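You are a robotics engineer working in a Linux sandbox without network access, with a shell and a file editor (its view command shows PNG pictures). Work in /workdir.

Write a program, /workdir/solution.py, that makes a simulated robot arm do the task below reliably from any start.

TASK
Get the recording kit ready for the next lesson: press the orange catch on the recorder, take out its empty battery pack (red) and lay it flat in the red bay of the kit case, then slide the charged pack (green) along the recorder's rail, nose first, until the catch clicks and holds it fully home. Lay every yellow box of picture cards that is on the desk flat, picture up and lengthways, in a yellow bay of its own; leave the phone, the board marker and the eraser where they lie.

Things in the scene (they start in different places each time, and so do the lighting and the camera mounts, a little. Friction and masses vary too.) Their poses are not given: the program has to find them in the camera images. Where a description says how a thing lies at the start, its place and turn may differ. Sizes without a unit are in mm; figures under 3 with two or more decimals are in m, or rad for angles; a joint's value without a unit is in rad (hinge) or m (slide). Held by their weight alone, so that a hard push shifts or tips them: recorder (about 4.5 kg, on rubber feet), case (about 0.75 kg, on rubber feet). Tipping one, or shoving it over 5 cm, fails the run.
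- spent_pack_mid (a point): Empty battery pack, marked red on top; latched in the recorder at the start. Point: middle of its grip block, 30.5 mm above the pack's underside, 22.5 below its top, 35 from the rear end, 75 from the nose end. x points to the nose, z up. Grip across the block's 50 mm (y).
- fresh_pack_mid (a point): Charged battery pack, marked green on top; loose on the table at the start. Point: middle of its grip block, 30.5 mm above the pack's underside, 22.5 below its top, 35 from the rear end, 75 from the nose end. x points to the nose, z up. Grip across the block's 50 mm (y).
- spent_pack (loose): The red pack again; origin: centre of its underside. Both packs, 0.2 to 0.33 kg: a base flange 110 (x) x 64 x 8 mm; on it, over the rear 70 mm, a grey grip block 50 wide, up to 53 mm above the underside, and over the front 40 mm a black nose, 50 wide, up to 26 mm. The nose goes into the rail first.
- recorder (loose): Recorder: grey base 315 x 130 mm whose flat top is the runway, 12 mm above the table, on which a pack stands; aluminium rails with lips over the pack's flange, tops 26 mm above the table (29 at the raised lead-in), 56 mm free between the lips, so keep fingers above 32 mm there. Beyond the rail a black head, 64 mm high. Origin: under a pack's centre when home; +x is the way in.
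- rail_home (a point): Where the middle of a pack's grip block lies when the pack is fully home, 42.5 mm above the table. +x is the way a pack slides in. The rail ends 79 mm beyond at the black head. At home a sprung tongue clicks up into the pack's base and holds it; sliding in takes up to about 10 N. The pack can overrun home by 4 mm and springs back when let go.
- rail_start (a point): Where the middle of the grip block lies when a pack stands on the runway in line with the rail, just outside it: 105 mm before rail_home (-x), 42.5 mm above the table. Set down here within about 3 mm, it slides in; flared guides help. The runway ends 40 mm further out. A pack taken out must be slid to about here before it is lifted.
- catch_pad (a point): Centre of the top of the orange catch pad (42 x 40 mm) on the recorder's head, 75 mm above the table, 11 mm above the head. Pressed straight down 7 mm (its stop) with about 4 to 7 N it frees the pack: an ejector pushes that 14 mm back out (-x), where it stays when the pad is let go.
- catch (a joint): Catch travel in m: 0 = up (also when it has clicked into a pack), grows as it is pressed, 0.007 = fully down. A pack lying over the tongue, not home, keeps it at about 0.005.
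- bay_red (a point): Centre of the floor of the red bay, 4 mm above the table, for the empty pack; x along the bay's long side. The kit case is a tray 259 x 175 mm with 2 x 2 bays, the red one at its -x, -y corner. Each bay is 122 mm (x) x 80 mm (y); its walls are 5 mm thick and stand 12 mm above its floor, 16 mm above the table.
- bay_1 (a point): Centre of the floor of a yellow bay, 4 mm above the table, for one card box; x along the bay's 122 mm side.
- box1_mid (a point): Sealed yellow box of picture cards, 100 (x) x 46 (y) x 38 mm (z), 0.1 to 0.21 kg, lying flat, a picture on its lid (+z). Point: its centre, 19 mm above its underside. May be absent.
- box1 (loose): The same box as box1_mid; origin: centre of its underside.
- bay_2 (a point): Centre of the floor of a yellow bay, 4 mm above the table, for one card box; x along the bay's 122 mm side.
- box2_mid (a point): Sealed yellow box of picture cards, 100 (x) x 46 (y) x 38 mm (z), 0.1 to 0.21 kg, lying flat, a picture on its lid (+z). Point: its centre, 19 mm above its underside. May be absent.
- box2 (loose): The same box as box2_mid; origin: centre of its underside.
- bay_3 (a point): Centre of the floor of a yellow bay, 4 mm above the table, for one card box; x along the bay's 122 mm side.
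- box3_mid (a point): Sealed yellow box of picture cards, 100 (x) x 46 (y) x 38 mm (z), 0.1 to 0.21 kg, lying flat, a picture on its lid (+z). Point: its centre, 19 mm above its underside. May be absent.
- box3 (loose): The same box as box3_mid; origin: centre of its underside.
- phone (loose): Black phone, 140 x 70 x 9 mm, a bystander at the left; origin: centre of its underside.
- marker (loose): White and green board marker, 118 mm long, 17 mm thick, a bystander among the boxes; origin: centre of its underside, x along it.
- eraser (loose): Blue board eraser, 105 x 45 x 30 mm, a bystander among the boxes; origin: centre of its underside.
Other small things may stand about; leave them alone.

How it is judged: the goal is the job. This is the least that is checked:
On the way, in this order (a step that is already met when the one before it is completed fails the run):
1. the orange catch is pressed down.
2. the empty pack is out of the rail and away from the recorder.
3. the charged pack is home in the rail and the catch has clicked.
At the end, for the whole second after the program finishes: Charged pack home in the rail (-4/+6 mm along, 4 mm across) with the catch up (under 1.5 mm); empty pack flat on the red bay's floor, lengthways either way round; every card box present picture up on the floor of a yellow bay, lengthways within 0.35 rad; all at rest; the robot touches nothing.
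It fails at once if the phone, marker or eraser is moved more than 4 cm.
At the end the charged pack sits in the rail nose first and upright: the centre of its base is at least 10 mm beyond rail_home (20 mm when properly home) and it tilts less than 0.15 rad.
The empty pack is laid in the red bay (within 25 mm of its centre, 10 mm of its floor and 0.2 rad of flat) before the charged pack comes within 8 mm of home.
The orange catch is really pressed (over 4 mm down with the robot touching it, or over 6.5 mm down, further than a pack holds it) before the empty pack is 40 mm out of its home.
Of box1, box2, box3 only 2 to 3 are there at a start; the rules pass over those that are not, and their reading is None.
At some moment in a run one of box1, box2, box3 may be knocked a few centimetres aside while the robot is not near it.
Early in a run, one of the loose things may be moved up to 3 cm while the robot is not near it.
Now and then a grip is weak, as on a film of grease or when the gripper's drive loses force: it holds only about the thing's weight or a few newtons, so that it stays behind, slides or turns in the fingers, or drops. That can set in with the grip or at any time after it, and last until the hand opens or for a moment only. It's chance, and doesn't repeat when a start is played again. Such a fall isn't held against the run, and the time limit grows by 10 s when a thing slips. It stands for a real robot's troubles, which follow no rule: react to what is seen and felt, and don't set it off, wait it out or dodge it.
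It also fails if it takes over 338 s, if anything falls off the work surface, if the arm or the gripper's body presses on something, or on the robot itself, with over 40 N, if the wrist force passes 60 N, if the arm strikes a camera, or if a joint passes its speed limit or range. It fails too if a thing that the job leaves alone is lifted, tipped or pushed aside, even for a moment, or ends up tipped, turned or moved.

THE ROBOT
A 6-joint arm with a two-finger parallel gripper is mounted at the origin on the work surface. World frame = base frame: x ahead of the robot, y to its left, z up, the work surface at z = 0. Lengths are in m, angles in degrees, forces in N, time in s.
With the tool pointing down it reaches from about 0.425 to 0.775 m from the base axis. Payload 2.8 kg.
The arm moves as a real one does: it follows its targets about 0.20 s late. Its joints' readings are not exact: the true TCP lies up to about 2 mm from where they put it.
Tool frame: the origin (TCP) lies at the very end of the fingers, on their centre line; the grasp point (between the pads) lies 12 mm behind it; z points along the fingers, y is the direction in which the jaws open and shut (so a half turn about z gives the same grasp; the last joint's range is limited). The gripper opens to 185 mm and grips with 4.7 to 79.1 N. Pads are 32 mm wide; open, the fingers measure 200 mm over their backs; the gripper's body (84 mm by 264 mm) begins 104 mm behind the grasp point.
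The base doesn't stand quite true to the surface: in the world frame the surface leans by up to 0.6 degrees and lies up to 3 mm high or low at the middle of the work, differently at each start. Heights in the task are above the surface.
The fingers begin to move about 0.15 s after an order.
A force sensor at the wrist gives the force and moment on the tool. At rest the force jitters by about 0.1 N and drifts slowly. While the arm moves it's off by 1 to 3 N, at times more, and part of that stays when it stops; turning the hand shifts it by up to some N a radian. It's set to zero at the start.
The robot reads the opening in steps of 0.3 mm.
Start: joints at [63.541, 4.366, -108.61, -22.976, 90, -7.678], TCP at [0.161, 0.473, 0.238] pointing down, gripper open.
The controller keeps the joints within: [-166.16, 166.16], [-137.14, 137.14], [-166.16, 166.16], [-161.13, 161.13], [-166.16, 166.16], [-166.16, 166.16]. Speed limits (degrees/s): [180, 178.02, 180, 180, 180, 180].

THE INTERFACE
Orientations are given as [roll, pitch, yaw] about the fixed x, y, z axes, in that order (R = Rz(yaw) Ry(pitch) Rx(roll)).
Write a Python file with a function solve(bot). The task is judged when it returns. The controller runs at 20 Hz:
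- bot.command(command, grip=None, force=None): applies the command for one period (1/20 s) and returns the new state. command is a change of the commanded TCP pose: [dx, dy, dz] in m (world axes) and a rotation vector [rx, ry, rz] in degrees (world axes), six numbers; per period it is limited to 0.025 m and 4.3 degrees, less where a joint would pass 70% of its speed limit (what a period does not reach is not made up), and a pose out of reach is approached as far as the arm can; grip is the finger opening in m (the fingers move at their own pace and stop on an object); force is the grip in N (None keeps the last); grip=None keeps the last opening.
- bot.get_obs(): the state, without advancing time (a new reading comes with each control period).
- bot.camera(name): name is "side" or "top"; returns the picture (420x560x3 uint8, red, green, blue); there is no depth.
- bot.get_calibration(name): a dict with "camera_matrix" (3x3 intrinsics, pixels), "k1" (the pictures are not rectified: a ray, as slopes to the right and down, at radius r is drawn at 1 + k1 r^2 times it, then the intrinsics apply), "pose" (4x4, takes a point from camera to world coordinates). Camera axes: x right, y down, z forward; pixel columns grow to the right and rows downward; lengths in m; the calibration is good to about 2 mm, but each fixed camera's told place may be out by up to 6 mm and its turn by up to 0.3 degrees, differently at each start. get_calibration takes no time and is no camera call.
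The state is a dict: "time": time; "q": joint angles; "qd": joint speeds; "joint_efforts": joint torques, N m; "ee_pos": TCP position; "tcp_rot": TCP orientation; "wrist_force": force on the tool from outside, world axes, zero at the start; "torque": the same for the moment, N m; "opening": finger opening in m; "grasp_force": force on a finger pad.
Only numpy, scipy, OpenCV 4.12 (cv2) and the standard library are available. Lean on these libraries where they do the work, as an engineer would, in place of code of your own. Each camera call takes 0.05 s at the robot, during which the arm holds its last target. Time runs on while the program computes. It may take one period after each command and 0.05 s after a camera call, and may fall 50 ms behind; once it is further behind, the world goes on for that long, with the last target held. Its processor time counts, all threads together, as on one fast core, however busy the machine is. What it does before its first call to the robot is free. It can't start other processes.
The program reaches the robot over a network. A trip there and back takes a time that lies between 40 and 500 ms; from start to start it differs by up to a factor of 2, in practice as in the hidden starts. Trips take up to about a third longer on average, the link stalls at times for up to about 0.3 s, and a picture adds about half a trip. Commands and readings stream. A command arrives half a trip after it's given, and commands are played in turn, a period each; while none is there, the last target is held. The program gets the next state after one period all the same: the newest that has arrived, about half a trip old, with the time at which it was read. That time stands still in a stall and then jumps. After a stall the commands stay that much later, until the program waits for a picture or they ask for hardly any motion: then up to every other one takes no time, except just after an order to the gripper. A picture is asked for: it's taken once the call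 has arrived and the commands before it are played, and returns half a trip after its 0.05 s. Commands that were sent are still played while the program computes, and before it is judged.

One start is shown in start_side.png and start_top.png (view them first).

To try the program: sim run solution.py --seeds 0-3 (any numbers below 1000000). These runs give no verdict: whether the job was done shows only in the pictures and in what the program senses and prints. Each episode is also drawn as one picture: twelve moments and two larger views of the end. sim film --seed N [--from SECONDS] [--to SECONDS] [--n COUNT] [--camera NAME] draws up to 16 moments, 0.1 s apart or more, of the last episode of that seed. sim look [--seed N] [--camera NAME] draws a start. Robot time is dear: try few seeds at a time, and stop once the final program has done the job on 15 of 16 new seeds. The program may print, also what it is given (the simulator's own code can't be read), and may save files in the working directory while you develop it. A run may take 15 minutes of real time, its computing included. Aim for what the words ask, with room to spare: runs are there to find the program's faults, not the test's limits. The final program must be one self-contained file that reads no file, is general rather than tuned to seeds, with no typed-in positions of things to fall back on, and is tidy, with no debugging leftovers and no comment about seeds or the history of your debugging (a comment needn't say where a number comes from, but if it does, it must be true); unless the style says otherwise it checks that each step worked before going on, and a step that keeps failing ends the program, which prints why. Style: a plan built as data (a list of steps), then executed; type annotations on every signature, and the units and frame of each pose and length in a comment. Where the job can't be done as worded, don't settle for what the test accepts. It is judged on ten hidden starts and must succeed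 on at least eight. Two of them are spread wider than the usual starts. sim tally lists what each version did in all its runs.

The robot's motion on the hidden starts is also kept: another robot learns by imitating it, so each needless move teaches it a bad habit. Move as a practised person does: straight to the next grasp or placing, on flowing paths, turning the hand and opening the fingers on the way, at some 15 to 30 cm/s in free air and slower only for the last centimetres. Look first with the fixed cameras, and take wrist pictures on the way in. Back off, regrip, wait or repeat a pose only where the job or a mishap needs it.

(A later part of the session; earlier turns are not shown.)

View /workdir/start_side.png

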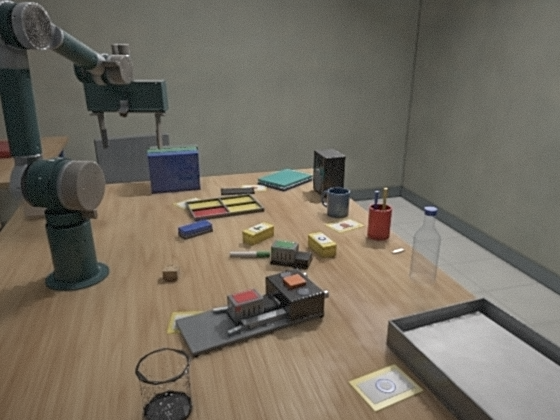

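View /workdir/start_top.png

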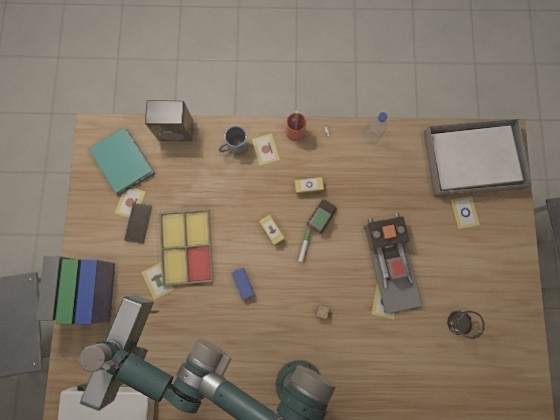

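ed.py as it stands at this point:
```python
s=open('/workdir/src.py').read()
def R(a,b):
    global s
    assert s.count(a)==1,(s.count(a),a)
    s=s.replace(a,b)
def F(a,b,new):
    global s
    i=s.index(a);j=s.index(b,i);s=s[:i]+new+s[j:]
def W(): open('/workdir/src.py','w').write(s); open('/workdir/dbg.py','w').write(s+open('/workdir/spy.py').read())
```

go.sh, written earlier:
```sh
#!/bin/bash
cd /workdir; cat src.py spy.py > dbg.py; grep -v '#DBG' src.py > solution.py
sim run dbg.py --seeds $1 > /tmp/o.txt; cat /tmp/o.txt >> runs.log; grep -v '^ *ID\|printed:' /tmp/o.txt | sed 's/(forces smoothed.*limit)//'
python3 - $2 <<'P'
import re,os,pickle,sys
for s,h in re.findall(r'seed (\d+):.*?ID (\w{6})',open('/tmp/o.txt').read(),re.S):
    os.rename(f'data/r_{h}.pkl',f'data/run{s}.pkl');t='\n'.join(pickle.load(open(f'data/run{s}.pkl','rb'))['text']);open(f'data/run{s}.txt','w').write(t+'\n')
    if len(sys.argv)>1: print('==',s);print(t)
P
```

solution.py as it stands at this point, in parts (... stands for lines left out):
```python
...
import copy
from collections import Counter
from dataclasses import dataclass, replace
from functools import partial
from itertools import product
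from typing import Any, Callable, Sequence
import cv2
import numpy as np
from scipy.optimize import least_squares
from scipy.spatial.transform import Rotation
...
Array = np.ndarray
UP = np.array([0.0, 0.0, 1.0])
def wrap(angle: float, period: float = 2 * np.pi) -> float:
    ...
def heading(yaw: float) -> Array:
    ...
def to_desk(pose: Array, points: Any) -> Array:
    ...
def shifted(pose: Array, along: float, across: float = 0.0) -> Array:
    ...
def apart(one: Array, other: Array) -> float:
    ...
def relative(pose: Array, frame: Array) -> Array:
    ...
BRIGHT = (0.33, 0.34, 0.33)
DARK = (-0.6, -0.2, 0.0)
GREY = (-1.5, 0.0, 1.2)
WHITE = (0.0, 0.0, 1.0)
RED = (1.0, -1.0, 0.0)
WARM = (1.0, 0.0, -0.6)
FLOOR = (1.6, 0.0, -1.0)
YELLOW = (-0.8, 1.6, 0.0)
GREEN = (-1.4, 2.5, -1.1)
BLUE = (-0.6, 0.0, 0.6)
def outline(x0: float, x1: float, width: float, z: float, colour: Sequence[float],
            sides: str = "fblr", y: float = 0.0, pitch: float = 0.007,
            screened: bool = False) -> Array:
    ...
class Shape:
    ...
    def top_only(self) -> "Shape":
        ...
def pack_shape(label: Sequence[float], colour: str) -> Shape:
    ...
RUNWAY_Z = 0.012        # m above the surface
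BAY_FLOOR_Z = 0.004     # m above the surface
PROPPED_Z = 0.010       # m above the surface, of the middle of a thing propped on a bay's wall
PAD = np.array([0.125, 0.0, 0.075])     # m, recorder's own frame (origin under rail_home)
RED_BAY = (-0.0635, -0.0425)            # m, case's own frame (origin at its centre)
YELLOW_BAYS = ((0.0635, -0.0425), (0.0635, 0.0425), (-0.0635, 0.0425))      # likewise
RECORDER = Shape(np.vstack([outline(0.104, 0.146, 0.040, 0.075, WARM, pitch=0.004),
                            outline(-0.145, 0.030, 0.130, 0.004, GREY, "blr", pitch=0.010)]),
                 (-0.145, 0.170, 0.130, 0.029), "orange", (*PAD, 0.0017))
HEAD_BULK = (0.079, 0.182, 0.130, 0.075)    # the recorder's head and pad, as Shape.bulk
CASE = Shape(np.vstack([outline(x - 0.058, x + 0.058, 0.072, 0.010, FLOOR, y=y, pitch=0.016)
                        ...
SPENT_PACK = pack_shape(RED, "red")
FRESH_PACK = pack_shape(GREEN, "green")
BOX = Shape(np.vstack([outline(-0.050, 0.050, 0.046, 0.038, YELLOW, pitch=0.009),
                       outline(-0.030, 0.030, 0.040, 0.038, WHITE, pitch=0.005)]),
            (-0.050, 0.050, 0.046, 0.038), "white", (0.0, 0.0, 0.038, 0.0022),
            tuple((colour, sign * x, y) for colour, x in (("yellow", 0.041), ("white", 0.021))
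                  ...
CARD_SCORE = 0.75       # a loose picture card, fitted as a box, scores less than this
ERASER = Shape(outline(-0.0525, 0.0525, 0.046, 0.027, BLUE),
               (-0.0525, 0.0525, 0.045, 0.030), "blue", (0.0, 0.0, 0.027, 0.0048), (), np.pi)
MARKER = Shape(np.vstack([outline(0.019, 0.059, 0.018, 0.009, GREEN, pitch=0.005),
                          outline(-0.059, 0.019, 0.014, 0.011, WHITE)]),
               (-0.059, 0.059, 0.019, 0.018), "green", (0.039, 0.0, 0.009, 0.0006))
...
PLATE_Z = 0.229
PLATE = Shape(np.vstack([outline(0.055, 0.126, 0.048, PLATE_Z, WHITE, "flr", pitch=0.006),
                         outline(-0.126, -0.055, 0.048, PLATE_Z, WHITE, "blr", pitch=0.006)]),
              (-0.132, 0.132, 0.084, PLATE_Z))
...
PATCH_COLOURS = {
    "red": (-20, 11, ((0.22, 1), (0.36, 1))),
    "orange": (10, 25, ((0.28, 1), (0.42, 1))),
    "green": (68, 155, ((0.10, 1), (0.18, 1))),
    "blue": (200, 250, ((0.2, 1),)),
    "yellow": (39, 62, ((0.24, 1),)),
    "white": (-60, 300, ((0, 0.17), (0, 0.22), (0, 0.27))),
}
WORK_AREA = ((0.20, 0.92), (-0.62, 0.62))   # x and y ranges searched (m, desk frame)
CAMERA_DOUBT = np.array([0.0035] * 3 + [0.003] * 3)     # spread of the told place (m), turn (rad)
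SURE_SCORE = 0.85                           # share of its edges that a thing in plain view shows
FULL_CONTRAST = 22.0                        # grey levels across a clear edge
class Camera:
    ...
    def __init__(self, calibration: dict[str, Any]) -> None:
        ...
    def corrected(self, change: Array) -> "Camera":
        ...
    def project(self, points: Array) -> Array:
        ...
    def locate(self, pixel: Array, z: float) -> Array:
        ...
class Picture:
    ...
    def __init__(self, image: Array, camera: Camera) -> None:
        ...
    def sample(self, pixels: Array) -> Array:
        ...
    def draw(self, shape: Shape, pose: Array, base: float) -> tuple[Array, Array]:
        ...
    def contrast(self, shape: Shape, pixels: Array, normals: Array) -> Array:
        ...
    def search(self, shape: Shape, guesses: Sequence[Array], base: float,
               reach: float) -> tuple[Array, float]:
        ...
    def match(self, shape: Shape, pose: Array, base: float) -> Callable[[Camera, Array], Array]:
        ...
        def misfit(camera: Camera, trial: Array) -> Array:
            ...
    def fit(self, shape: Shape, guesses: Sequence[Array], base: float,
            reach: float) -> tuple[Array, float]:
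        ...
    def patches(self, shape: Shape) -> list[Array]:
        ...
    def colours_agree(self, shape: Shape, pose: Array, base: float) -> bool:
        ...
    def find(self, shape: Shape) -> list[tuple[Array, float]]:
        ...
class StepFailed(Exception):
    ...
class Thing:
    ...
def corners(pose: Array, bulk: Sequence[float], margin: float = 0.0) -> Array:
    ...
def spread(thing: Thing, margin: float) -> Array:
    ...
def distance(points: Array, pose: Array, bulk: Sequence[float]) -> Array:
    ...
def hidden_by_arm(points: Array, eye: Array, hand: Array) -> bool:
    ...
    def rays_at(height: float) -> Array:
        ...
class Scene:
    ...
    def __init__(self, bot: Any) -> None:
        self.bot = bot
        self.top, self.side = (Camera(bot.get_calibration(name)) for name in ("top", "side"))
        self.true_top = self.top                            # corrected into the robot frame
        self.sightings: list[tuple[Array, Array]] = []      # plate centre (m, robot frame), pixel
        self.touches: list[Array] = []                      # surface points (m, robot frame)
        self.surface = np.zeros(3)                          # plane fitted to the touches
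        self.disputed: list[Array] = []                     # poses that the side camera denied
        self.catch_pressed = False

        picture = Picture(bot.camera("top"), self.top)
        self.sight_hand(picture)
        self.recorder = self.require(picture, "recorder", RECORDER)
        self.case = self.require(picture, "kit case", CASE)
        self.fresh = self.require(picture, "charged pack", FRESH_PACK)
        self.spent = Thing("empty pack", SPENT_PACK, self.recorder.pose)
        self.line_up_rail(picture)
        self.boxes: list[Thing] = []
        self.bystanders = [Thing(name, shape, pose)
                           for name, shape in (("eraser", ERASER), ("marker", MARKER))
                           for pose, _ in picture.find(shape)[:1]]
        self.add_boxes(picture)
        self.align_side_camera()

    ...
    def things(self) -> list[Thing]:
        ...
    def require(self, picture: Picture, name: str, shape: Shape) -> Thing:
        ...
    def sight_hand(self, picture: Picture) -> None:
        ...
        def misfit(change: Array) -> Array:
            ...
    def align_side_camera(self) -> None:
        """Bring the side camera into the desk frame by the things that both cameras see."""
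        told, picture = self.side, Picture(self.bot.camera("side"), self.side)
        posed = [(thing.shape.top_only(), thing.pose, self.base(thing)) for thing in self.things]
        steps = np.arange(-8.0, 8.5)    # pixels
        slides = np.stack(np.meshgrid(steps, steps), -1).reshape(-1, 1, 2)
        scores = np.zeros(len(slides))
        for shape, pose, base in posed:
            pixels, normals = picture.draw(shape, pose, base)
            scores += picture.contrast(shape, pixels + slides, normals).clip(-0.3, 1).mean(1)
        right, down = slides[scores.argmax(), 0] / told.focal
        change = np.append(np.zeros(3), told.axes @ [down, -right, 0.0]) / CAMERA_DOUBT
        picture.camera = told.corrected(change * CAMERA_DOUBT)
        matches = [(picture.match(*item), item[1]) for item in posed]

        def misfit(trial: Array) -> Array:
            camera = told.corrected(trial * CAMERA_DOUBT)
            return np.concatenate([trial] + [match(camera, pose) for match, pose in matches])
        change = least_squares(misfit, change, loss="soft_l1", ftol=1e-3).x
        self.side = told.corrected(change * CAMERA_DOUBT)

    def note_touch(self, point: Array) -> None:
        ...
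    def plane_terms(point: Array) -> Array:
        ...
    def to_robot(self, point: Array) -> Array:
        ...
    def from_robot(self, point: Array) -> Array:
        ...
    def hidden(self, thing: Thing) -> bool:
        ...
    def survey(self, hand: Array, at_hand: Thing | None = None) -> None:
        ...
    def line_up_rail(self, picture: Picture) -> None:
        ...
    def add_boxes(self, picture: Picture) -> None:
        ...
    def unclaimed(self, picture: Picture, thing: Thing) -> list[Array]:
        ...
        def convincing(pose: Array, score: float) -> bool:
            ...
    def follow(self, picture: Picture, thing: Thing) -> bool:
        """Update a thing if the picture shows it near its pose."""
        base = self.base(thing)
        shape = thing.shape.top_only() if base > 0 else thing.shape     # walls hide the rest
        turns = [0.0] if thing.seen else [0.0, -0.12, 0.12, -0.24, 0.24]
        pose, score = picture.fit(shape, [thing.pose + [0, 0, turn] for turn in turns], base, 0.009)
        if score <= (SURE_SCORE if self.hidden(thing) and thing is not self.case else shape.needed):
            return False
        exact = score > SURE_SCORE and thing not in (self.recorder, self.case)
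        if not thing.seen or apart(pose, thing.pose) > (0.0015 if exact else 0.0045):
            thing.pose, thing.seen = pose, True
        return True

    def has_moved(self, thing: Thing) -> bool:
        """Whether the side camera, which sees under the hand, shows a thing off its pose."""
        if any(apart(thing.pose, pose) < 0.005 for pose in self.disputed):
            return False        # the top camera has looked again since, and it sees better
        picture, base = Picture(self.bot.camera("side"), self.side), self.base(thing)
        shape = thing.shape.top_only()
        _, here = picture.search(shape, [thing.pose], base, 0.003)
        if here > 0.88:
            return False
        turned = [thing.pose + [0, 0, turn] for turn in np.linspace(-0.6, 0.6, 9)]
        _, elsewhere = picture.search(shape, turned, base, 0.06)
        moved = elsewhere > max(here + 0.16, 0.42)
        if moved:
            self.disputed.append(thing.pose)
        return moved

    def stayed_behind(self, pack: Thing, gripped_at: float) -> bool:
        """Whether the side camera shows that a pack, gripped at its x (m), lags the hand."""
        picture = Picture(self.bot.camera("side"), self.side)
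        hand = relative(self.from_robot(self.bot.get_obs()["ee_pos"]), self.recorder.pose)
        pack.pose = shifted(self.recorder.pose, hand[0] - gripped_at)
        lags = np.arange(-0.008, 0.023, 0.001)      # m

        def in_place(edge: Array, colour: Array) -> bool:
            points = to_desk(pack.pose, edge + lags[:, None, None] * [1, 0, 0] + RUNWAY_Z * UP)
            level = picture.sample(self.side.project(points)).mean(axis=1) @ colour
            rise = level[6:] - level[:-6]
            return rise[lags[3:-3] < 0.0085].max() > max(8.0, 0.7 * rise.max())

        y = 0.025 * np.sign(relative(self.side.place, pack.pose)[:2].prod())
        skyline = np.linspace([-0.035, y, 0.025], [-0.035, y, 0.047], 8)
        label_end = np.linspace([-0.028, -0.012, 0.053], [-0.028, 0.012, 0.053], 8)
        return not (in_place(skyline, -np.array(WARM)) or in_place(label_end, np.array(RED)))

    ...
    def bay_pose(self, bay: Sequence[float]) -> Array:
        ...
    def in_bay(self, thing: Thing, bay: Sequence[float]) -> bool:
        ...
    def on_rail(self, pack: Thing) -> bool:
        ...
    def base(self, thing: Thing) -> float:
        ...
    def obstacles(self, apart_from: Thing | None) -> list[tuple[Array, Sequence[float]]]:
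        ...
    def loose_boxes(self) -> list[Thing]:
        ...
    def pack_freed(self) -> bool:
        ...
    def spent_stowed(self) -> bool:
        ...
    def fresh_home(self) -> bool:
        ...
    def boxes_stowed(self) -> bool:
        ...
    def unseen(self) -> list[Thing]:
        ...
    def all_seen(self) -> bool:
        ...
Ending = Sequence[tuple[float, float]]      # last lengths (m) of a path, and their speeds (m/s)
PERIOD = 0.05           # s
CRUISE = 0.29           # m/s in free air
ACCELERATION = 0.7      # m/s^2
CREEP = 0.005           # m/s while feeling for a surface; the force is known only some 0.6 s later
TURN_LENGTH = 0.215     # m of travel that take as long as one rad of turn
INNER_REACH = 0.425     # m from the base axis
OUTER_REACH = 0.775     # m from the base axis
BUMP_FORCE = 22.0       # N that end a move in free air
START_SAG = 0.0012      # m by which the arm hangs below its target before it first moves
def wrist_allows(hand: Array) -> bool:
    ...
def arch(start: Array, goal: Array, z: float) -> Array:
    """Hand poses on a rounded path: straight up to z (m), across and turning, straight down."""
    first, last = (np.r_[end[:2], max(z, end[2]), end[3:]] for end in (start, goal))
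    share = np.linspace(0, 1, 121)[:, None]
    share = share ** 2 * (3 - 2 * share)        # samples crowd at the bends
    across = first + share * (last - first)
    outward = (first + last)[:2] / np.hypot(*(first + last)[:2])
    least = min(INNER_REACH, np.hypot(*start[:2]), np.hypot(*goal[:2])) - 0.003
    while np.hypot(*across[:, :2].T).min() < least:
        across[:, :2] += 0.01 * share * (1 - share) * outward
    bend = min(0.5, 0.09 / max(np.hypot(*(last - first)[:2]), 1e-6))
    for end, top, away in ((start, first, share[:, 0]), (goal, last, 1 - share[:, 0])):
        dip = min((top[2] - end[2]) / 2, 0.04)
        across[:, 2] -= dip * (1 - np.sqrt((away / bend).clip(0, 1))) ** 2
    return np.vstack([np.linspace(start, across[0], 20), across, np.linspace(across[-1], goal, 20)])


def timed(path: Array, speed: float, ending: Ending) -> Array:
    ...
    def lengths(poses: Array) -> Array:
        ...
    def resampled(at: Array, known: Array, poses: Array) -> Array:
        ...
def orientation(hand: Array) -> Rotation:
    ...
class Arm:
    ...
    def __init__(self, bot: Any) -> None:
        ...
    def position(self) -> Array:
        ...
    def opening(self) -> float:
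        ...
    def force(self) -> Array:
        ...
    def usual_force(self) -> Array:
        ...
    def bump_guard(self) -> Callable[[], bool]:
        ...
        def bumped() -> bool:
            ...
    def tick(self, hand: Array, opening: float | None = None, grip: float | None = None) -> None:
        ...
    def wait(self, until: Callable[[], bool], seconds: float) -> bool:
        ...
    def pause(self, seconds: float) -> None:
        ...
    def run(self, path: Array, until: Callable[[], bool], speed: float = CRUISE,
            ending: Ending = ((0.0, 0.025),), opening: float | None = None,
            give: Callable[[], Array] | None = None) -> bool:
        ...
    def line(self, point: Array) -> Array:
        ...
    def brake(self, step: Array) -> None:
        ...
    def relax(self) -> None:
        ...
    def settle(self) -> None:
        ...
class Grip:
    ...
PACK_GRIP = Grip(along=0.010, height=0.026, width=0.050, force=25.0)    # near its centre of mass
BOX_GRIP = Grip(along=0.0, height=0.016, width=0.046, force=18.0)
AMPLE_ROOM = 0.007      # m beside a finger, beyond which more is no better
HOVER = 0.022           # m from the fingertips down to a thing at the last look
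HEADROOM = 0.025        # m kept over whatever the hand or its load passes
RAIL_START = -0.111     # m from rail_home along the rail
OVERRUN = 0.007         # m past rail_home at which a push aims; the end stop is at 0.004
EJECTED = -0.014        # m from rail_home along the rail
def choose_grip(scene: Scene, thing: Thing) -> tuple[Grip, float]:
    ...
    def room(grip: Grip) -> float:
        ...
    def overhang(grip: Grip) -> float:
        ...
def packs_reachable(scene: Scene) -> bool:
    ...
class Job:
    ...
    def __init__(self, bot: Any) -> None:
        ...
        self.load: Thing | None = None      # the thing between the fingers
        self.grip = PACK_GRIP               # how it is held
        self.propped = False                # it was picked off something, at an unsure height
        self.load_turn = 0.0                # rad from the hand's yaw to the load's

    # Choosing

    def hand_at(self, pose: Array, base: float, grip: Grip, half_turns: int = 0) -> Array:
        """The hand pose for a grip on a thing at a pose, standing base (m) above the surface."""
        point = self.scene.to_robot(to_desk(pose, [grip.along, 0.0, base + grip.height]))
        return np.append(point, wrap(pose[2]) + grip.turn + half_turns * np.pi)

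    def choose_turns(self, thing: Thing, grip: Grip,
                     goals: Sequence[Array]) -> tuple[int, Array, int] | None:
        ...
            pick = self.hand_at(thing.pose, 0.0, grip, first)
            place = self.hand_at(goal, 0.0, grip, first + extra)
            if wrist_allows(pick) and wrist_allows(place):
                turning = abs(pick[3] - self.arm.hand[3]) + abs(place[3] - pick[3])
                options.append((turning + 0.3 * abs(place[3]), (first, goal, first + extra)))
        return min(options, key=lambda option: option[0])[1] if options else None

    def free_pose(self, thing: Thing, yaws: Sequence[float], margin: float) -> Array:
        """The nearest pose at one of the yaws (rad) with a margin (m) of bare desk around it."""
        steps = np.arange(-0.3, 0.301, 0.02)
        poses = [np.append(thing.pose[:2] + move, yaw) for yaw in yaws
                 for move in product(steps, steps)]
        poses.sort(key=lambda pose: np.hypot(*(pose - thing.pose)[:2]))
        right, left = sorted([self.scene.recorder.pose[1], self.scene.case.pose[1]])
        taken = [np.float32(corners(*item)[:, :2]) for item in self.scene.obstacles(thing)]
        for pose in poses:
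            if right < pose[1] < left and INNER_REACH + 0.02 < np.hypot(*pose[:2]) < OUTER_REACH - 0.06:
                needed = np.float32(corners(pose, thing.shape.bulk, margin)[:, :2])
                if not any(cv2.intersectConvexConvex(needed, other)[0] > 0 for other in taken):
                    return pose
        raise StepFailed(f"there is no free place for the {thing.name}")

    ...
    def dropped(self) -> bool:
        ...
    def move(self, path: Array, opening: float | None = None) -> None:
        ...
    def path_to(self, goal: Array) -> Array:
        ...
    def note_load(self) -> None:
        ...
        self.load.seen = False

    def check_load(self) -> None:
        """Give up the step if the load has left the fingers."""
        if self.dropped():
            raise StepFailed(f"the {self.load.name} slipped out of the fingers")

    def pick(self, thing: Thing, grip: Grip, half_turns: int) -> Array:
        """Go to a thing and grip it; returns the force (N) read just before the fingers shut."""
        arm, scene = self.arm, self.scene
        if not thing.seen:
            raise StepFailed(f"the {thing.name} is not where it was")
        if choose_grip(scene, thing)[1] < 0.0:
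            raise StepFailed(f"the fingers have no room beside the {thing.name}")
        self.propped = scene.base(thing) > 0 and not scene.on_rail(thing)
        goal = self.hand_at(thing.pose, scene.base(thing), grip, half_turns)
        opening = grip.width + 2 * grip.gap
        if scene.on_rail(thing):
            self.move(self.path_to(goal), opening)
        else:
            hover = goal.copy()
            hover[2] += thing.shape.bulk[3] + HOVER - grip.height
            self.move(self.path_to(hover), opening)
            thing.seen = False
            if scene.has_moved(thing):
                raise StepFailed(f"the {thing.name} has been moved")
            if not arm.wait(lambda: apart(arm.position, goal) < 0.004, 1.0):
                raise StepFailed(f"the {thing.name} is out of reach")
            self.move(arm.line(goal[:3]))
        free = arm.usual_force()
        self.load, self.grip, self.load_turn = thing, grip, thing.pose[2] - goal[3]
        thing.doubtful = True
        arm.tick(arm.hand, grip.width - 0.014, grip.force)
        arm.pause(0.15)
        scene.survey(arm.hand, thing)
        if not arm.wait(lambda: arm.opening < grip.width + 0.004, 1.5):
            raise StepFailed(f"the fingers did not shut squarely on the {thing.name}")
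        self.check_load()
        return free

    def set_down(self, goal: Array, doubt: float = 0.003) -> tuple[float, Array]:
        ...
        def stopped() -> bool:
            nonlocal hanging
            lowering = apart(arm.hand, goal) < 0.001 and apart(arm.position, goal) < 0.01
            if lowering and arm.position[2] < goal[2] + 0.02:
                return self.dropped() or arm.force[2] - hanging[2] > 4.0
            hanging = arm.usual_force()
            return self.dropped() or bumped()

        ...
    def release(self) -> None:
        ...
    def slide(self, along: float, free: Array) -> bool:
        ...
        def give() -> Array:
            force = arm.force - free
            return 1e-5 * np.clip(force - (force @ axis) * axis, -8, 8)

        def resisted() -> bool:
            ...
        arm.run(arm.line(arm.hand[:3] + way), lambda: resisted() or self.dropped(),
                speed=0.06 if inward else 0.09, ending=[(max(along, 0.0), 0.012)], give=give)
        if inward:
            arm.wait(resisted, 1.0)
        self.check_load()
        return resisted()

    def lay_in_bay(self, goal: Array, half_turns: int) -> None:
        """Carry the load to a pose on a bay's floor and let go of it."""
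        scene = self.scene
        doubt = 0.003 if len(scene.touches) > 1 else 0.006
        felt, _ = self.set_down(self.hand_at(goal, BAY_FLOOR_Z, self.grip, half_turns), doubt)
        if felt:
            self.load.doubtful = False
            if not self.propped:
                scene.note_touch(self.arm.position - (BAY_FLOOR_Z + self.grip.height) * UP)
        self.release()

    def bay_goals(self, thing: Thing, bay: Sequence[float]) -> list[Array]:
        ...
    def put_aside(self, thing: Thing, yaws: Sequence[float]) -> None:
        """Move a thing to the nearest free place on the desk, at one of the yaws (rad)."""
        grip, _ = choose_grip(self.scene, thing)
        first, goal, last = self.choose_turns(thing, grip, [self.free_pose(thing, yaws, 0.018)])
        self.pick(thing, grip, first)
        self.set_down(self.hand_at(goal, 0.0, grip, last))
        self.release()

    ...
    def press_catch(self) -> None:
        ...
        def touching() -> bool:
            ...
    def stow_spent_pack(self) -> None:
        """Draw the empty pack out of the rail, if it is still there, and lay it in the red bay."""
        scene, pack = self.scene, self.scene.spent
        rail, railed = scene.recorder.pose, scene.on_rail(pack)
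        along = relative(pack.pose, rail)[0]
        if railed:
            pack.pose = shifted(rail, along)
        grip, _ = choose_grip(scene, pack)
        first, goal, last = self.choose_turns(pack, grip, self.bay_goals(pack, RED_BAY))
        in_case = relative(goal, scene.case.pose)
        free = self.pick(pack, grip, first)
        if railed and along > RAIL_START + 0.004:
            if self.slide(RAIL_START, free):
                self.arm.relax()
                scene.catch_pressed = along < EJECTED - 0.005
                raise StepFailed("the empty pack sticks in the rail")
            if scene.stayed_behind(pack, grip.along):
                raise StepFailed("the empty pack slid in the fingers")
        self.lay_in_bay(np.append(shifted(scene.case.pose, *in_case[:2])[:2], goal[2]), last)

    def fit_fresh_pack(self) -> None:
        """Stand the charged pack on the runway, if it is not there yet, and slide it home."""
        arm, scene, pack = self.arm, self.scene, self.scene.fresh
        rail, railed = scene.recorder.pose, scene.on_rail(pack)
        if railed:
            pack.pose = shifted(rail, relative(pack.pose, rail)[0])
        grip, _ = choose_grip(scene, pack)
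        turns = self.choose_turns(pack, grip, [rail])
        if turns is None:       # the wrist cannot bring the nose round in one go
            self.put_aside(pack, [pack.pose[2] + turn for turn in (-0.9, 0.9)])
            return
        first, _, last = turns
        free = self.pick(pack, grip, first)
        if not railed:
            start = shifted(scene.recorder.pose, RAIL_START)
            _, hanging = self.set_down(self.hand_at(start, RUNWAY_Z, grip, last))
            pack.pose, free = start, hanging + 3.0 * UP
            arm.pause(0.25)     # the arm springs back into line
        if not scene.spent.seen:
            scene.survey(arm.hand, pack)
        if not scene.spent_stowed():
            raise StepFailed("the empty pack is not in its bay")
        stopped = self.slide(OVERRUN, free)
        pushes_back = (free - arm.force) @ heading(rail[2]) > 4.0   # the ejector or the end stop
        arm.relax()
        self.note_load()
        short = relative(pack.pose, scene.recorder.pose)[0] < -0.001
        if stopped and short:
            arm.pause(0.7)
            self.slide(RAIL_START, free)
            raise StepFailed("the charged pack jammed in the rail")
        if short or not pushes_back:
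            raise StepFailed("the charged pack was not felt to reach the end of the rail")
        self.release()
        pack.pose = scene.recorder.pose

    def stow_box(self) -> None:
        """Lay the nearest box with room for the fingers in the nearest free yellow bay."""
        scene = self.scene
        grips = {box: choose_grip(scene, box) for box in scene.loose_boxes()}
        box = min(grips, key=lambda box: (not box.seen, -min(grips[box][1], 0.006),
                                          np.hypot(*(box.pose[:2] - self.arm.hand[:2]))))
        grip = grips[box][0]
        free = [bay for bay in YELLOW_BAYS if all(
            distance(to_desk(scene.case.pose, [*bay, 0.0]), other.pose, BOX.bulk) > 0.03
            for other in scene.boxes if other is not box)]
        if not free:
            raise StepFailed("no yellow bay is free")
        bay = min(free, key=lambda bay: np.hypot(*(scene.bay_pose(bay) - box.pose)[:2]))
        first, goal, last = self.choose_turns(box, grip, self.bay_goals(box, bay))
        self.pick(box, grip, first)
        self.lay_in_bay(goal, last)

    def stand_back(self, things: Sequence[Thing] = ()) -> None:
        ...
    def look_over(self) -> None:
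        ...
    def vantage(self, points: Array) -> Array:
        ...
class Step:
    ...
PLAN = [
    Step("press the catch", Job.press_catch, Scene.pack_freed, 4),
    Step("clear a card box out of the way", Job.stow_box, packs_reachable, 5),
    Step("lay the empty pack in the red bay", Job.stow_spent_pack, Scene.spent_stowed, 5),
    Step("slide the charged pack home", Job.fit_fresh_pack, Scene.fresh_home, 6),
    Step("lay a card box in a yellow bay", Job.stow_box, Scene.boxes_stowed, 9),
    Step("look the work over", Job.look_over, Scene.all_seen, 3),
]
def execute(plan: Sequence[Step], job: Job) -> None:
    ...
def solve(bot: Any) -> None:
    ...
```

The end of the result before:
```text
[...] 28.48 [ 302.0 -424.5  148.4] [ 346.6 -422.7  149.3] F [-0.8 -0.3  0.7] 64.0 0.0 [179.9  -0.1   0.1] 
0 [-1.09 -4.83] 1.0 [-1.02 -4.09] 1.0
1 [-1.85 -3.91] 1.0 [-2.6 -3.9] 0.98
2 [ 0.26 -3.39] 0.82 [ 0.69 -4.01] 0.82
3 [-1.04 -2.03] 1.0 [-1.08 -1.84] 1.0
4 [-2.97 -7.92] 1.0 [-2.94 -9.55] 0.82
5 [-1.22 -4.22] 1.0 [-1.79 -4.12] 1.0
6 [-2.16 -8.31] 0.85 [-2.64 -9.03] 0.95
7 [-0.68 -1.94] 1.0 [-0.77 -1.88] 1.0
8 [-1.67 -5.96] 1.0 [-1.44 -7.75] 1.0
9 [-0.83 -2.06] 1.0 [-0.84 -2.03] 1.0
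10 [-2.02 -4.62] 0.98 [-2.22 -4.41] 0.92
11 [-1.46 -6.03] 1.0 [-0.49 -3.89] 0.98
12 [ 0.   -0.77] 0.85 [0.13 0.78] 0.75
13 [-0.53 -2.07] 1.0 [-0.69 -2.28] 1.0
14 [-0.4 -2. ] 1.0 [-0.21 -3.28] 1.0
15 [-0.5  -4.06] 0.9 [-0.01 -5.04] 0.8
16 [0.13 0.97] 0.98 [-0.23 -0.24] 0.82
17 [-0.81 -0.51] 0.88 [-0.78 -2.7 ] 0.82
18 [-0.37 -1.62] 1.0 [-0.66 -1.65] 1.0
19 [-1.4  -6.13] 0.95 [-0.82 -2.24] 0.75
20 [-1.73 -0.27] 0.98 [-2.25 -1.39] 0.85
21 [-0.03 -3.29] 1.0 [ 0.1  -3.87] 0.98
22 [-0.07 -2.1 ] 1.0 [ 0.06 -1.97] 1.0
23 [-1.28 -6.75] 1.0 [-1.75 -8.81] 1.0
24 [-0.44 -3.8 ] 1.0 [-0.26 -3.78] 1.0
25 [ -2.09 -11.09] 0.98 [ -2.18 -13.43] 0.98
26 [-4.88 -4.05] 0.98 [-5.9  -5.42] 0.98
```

```bash
cd /workdir; python3 - <<'E'
from ed import *
import ed
R("arm.position[2] < goal[2] + 0.02:","arm.position[2] < goal[2] + 0.036:")
R("apart(arm.position, goal) < 0.01\n","apart(arm.position, goal) < 0.015\n")
R('''            lowering = apart(arm.hand, goal) < 0.001 and apart(arm.position, goal) < 0.015
''','''            lowering = (apart(arm.hand, goal) < 0.001 and apart(arm.position, goal) < 0.015
                        and arm.hand[2] < arm.position[2])
''')
R('''        self.side = told.corrected(change * CAMERA_DOUBT)
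''','''        self.side = picture.camera = told.corrected(change * CAMERA_DOUBT)
        self.pad_bias = self.pad_offset(picture).clip([-0.005, -0.011], [0.005, 0.011])
''')
R('''        self.catch_pressed = False
''','''        self.pad_bias = np.zeros(2)                         # pad_offset of an unmoved recorder
        self.catch_pressed = False
''')
F("    def has_moved(","    def stayed_behind",'''    def pad_offset(self, picture: Picture) -> Array:
        """How far (m, desk x and y) a side picture shows the catch pad from its believed place."""
        pose, score = picture.fit(RECORDER.top_only(), [self.recorder.pose], 0.0, 0.045)
        offset = to_desk(pose, PAD) - to_desk(self.recorder.pose, PAD)
        return offset[:2] if score > RECORDER.needed else self.pad_bias

    def has_moved(self, thing: Thing) -> bool:
        """Whether the side camera, which sees under the hand, shows a thing off its pose."""
        if any(apart(thing.pose, pose) < 0.005 for pose in self.disputed):
            return False        # the top camera has looked again since, and it sees better
        picture = Picture(self.bot.camera("side"), self.side)
        if thing is self.recorder:
            moved = apart(self.pad_offset(picture), self.pad_bias) > 0.0065
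        else:
            shape, base = thing.shape.top_only(), self.base(thing)
            turned = [thing.pose + [0, 0, turn] for turn in np.linspace(-0.6, 0.6, 9)]
            to_beat = max(picture.search(shape, [thing.pose], base, 0.003)[1] + 0.16, 0.42)
            moved = to_beat < 1 and picture.search(shape, turned, base, 0.06)[1] > to_beat
        if moved:
            self.disputed.append(thing.pose)
        return moved

''')
R('''        pushes_back = (free - arm.force) @ heading(rail[2]) > 4.0   # the ejector or the end stop
''','''        force = arm.force - free
        pushes_back = force @ heading(rail[2]) < -4.0       # the ejector or the end stop
''')
R('''            arm.pause(0.7)
''','''            guided = force @ heading(rail[2] + np.pi / 2)   # N; the guides push towards the rail
            scene.recorder.pose = shifted(scene.recorder.pose, 0.0, 1.5e-4 * np.clip(guided, -10, 10))
            arm.pause(0.7)
''')
for a,b in [("np.hypot(*(pose - thing.pose)[:2])","apart(pose, thing.pose)"),("np.hypot(*(box.pose[:2] - self.arm.hand[:2]))","apart(box.pose, self.arm.hand)"),("np.hypot(*(scene.bay_pose(bay) - box.pose)[:2])","apart(scene.bay_pose(bay), box.pose)"),("np.hypot(*(last - first)[:2])","apart(first, last)")]: R(a,b)
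# the bay's pose is taken afresh after the pick
R('''    def lay_in_bay(self, goal: Array, half_turns: int) -> None:
        """Carry the load to a pose on a bay's floor and let go of it."""
        scene = self.scene
''','''    def lay_in_bay(self, bay: Sequence[float], yaw: float) -> None:
        """Lay the load in a bay, with the hand at about a yaw (rad), and let go of it."""
        scene = self.scene
        goal = max(self.bay_goals(self.load, bay),
                   key=lambda pose: np.cos(pose[2] - self.load_turn - yaw))
''')
R("BAY_FLOOR_Z, self.grip, half_turns)","BAY_FLOOR_Z, self.grip, yaw)")
F("    def hand_at(","    def free_pose",'''    def hand_at(self, pose: Array, base: float, grip: Grip, yaw: float = 0.0) -> Array:
        """The hand pose nearest a yaw (rad) for a grip on a thing at a pose and height (m)."""
        point = self.scene.to_robot(to_desk(pose, [grip.along, 0.0, base + grip.height]))
        return np.append(point, yaw + wrap(pose[2] + grip.turn - yaw, np.pi))

    def choose_yaws(self, thing: Thing, grip: Grip,
                    goals: Sequence[Array]) -> tuple[float, float] | None:
        """The hand's yaws (rad) at the pick and at one of the goal poses that turn it least."""
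        options = []
        for near, goal, extra in product((-np.pi, 0.0, np.pi), goals, (-2 * np.pi, 0.0, 2 * np.pi)):
            pick = self.hand_at(thing.pose, 0.0, grip, near)
            place = self.hand_at(goal, 0.0, grip, pick[3] + wrap(goal[2] - thing.pose[2]) + extra)
            if wrist_allows(pick) and wrist_allows(place):
                turning = abs(pick[3] - self.arm.hand[3]) + abs(place[3] - pick[3])
                options.append((turning + 0.3 * abs(place[3]), (pick[3], place[3])))
        return min(options)[1] if options else None

''')
R("grip: Grip, half_turns: int) -> Array:\n        \"\"\"Go to a thing and grip it; returns the force (N) read just before the fingers shut.","grip: Grip, yaw: float) -> Array:\n        \"\"\"Grip a thing with the hand at a yaw (rad); returns the force (N) read just before.")
R("scene.base(thing), grip, half_turns)","scene.base(thing), grip, yaw)")
R('''        first, goal, last = self.choose_turns(thing, grip, [self.free_pose(thing, yaws, 0.018)])
''','''        goal = self.free_pose(thing, yaws, 0.018)
        first, last = self.choose_yaws(thing, grip, [goal])
''')
R('''first, goal, last = self.choose_turns(pack, grip, self.bay_goals(pack, RED_BAY))
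        in_case = relative(goal, scene.case.pose)
''','''first, last = self.choose_yaws(pack, grip, self.bay_goals(pack, RED_BAY))
''')
R("np.append(shifted(scene.case.pose, *in_case[:2])[:2], goal[2]), last","RED_BAY, last")
R('''        turns = self.choose_turns(pack, grip, [rail])
        if turns is None:  ''','''        yaws = self.choose_yaws(pack, grip, [rail])
        if yaws is None:   ''')
R("first, _, last = turns","first, last = yaws")
R("first, goal, last = self.choose_turns(box","first, last = self.choose_yaws(box")
R("self.lay_in_bay(goal, last)","self.lay_in_bay(bay, last)")
W()
E
cat > inject2.py <<'E'

# development only: force the rare branches
_cy=Job.choose_yaws; _n=[0]
def _choose(self, thing, grip, goals):
    if thing is self.scene.fresh and not _n[0]: _n[0]=1; return None
    return _cy(self, thing, grip, goals)
Job.choose_yaws=_choose
_cg=choose_grip
def choose_grip(scene, thing):
    g,r=_cg(scene, thing)
    return (replace(BOX_GRIP,height=0.021,width=0.1,turn=np.pi/2,gap=.007),r) if thing is scene.boxes[0] else (g,r)
_ji=Job.__init__
def _init(self, bot):
    _ji(self, bot); s=self.scene; s.spent.pose=s.recorder.pose=s.recorder.pose+[.004,.013,0]
Job.__init__=_init
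_sd=Job.set_down; _k=[0]
def _set(self, goal, doubt=0.003):
    if self.load is self.scene.fresh:
        _k[0]+=1
        if _k[0]==2: goal=goal+[0,.0042,0,0]
    return _sd(self, goal, doubt)
Job.set_down=_set
E
INJ=inject2.py ./go.sh 0,20 v | grep -v 'drawn\|plate\|touch\|gripped' | cut -c1-130
```

```text
seed 0: ran (92.61 s, 1.05 s of it while the program computed)
  peaks : {'wrist_N': 50.66, 'joint_speed': 0.54}
    Trying to press the catch: the recorder has been moved.
    Trying to lay the empty pack in the red bay: the empty pack slid in the fingers.
    Trying to lay the empty pack in the red bay: the empty pack slipped out of the fingers.
    Trying to slide the charged pack home: the charged pack is not where it was.
    Trying to slide the charged pack home: the charged pack jammed in the rail.
    The kit is ready.
seed 20: ran (72.93 s, 0.65 s of it while the program computed)
  peaks : {'wrist_N': 26.5, 'joint_speed': 0.45}
    Trying to press the catch: the recorder has been moved.
    Trying to lay the empty pack in the red bay: the empty pack slipped out of the fingers.
    Trying to slide the charged pack home: the charged pack is not where it was.
    The kit is ready.
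2 run
== 0
  0.40 rail [ 0.82  0.71 -0.29]
  0.93 STEP press the catch
  6.66 saw recorder [ -1.37 -12.59  -0.45] [ -4.43 -11.87] 0.8
  6.66 saw empty pack [ -0.69 -13.51   0.29] [ -3.99 -12.93] 1.0
  6.66 saw card box [-0.05 -2.03  2.33] [ 1.92 -0.65] 0.88
  6.77 rail [ 0.63 -0.92  0.44]
  6.77 STEP press the catch
 10.87 saw card box [ 0.15  2.27 -2.65] [-2.15  0.73] 1.0
 10.87 press 6.949856582373862 16.74085522190211
 10.87 STEP lay the empty pack in the red bay
 10.87 pick empty pack [ 0.53  0.25 -0.25] Grip(along=0.01, height=0.026, width=0.05, force=25.0, gap=0.012, turn=0.0) [ 0.53  0.2
 14.58 slid [22.54 -5.69 -0.8 ] [ 0.57  0.48 -3.1 ]
 15.08 lag 19.0 22
 15.08 lag -5.0 2
 17.99 saw empty pack [16.32  0.59 -1.21] [15.96 -3.45] 1.0
 18.12 STEP lay the empty pack in the red bay
 18.12 pick empty pack [ 0.45  0.27 -0.25] Grip(along=0.01, height=0.026, width=0.05, force=25.0, gap=0.012, turn=0.0) [ 0.46  0.2
 20.82 slid [12.66 -4.9  -2.52] [ 2.18 -0.88  1.69]
 21.26 lag 8.0 54
 25.18 saw empty pack [3.19 1.88 0.05] [3.55 1.06] 1.0
 25.27 STEP lay the empty pack in the red bay
 25.27 pick empty pack [ 0.44  0.27 -0.25] Grip(along=0.01, height=0.026, width=0.05, force=25.0, gap=0.012, turn=0.0) [ 0.44  0.2
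 33.70 landed [ 0.37 -0.22 -2.02] [-0.75  1.75  5.  ]
 34.53 STEP slide the charged pack home
 34.53 pick charged pack [0.44 0.07 1.95] Grip(along=0.01, height=0.026, width=0.05, force=25.0, gap=0.014, turn=0.0) [ 0.43  0.08
 38.76 saw empty pack [ 1.97  0.3  -0.32] [1.95 0.43] 1.0
 42.31 landed [ 0.22  0.11 -0.05] [-2.03 -0.07  4.9 ]
 42.90 STEP slide the charged pack home
 45.45 saw charged pack [ 0.09 -0.46 -0.36] [ 0.44 -0.15] 0.87
 45.45 saw card box [-1.48  2.44  3.68] [-2.77 -0.67] 0.93
 45.52 saw card box [-0.01 -0.   -0.  ] [ 0.   -0.01] 0.97
 45.52 missing card box True [ 0.54 -0.03  1.52]
 45.56 STEP slide the charged pack home
 45.56 pick charged pack [0.44 0.09 1.04] Grip(along=0.01, height=0.026, width=0.05, force=25.0, gap=0.014, turn=0.0) [0.44 0.09 0
 54.07 landed [0.44 0.26 0.33] [-0.55 -2.72  4.69]
 55.53 slid [-100.92   29.82   -0.34] [-32.85 -12.76  31.86]
 57.08 slid [13.56  2.55 -1.5 ] [ 2.89 -2.78  7.82]
 59.98 saw charged pack [-16.2    0.49  -1.69] [-15.57   4.48] 1.0
 60.11 STEP slide the charged pack home
 60.11 pick charged pack [ 0.43  0.28 -0.28] Grip(along=0.01, height=0.026, width=0.05, force=25.0, gap=0.014, turn=0.0) [ 0.44  0
 67.06 landed [ 0.45  0.26 -0.28] [-1.02 -0.59  4.39]
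 70.65 slid [-2.73  1.15 -0.7 ] [-15.22   1.58   9.39]
 71.28 STEP lay a card box in a yellow bay
 71.28 pick card box [ 0.54 -0.03  1.52] Grip(along=0.0, height=0.016, width=0.046, force=18.0, gap=0.014, turn=0.0) [ 0.53 -0.04 
 75.22 saw charged pack [0.1  1.25 0.67] [0.41 1.19] 1.0
 79.81 landed [ 0.48 -0.29 -0.22] [-2.79  1.5   7.88]
 80.61 STEP lay a card box in a yellow bay
 80.61 pick card box [ 0.48 -0.11  1.4 ] Grip(along=0.0, height=0.021, width=0.1, force=18.0, gap=0.007, turn=1.5707963267948966) 
 87.78 landed [0.11 0.03 0.36] [-2.57  1.02  5.47]
 88.55 STEP look the work over
 90.97 saw card box [ 0.54 -1.38 -0.32] [ 0.63 -1.34] 0.83
 90.97 saw card box [-1.61 -0.46 -0.12] [1.57 0.57] 0.88

== 20
  0.38 rail [-0.11  0.14 -0.04]
  0.73 STEP press the catch
  7.57 saw recorder [ -4.21 -13.08   0.01] [ -4.02 -13.14] 0.97
  7.57 saw kit case [-20.86  -6.67  -0.13] [-19.64  -9.69] 0.97
  7.57 saw empty pack [ -4.02 -12.92  -0.83] [ -3.83 -12.97] 0.98
  7.71 rail [ 0.18  0.15 -0.04]
  7.71 STEP press the catch
 11.43 press 7.619863286507628 21.84672211815174
 11.43 STEP lay the empty pack in the red bay
 11.43 pick empty pack [ 0.4  -0.31  0.01] Grip(along=0.01, height=0.026, width=0.05, force=25.0, gap=0.012, turn=0.0) [ 0.41 -0.3
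 14.87 slid [34.16  0.08 -0.04] [-0.4   0.33 -1.4 ]
 17.76 saw empty pack [-1.24  3.63  3.71] [-1.19  3.65] 0.98
 17.76 missing empty pack True [ 0.4  -0.31  0.05]
 17.81 STEP lay the empty pack in the red bay
 17.81 pick empty pack [ 0.4  -0.31  0.01] Grip(along=0.01, height=0.026, width=0.05, force=25.0, gap=0.012, turn=0.0) [ 0.41 -0.3
 21.60 slid [15.1   1.85 -0.31] [0.23 0.31 0.75]
 21.91 lag 3.0 35
 28.43 landed [ 0.5   0.61 -2.63] [-0.06 -1.5   4.53]
 29.12 STEP slide the charged pack home
 29.12 pick charged pack [ 0.66 -0.13  6.22] Grip(along=0.01, height=0.026, width=0.05, force=25.0, gap=0.014, turn=0.0) [ 0.67 -0
 33.65 saw empty pack [ 0.87 -0.52  0.45] [ 0.94 -0.38] 1.0
 37.42 landed [0.72 0.23 0.5 ] [-1.25 -0.28  5.02]
 38.05 saw eraser [ 0.97 -2.7  -0.83] [-0.64  2.79] 0.89
 38.14 STEP slide the charged pack home
 40.55 saw charged pack [ 2.81 -1.19  0.53] [ 0.64 -2.99] 0.86
 40.55 saw eraser [-1.22  2.73  0.79] [ 0.85 -2.87] 1.0
 40.63 STEP slide the charged pack home
 40.63 pick charged pack [ 0.66 -0.14  5.33] Grip(along=0.01, height=0.026, width=0.05, force=25.0, gap=0.014, turn=0.0) [ 0.66 -0
 43.59 saw eraser [ 1.76 -1.72 -1.27] [-1.54  1.92] 0.95
 48.24 landed [ 0.45 -0.01 -0.56] [0.27 1.37 5.81]
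 51.94 slid [-1.4   2.45 -0.2 ] [-12.78  -0.05   8.13]
 52.33 saw eraser [-1.74  1.87  1.07] [ 1.46 -2.09] 1.0
 52.42 STEP lay a card box in a yellow bay
 52.42 pick card box [0.46 0.01 1.08] Grip(along=0.0, height=0.016, width=0.046, force=18.0, gap=0.014, turn=0.0) [0.46 0.01 0.02 
 56.05 saw charged pack [ 0.14  1.41 -0.97] [0.12 1.41] 0.98
 60.36 landed [0.65 0.69 0.7 ] [-1.78 -1.85  4.66]
 60.88 STEP lay a card box in a yellow bay
 60.88 pick card box [0.67 0.17 2.57] Grip(along=0.0, height=0.021, width=0.1, force=18.0, gap=0.007, turn=1.5707963267948966) [0.
 64.18 saw card box [ 0.24 -0.46 -0.03] [ 0.31 -0.42] 1.0
 68.34 landed [0.3  0.55 0.06] [-1.23 -1.33  4.3 ]
 68.92 STEP look the work over
 71.47 saw card box [ 1.05 -1.33  0.52] [-1.23  1.16] 1.0
```

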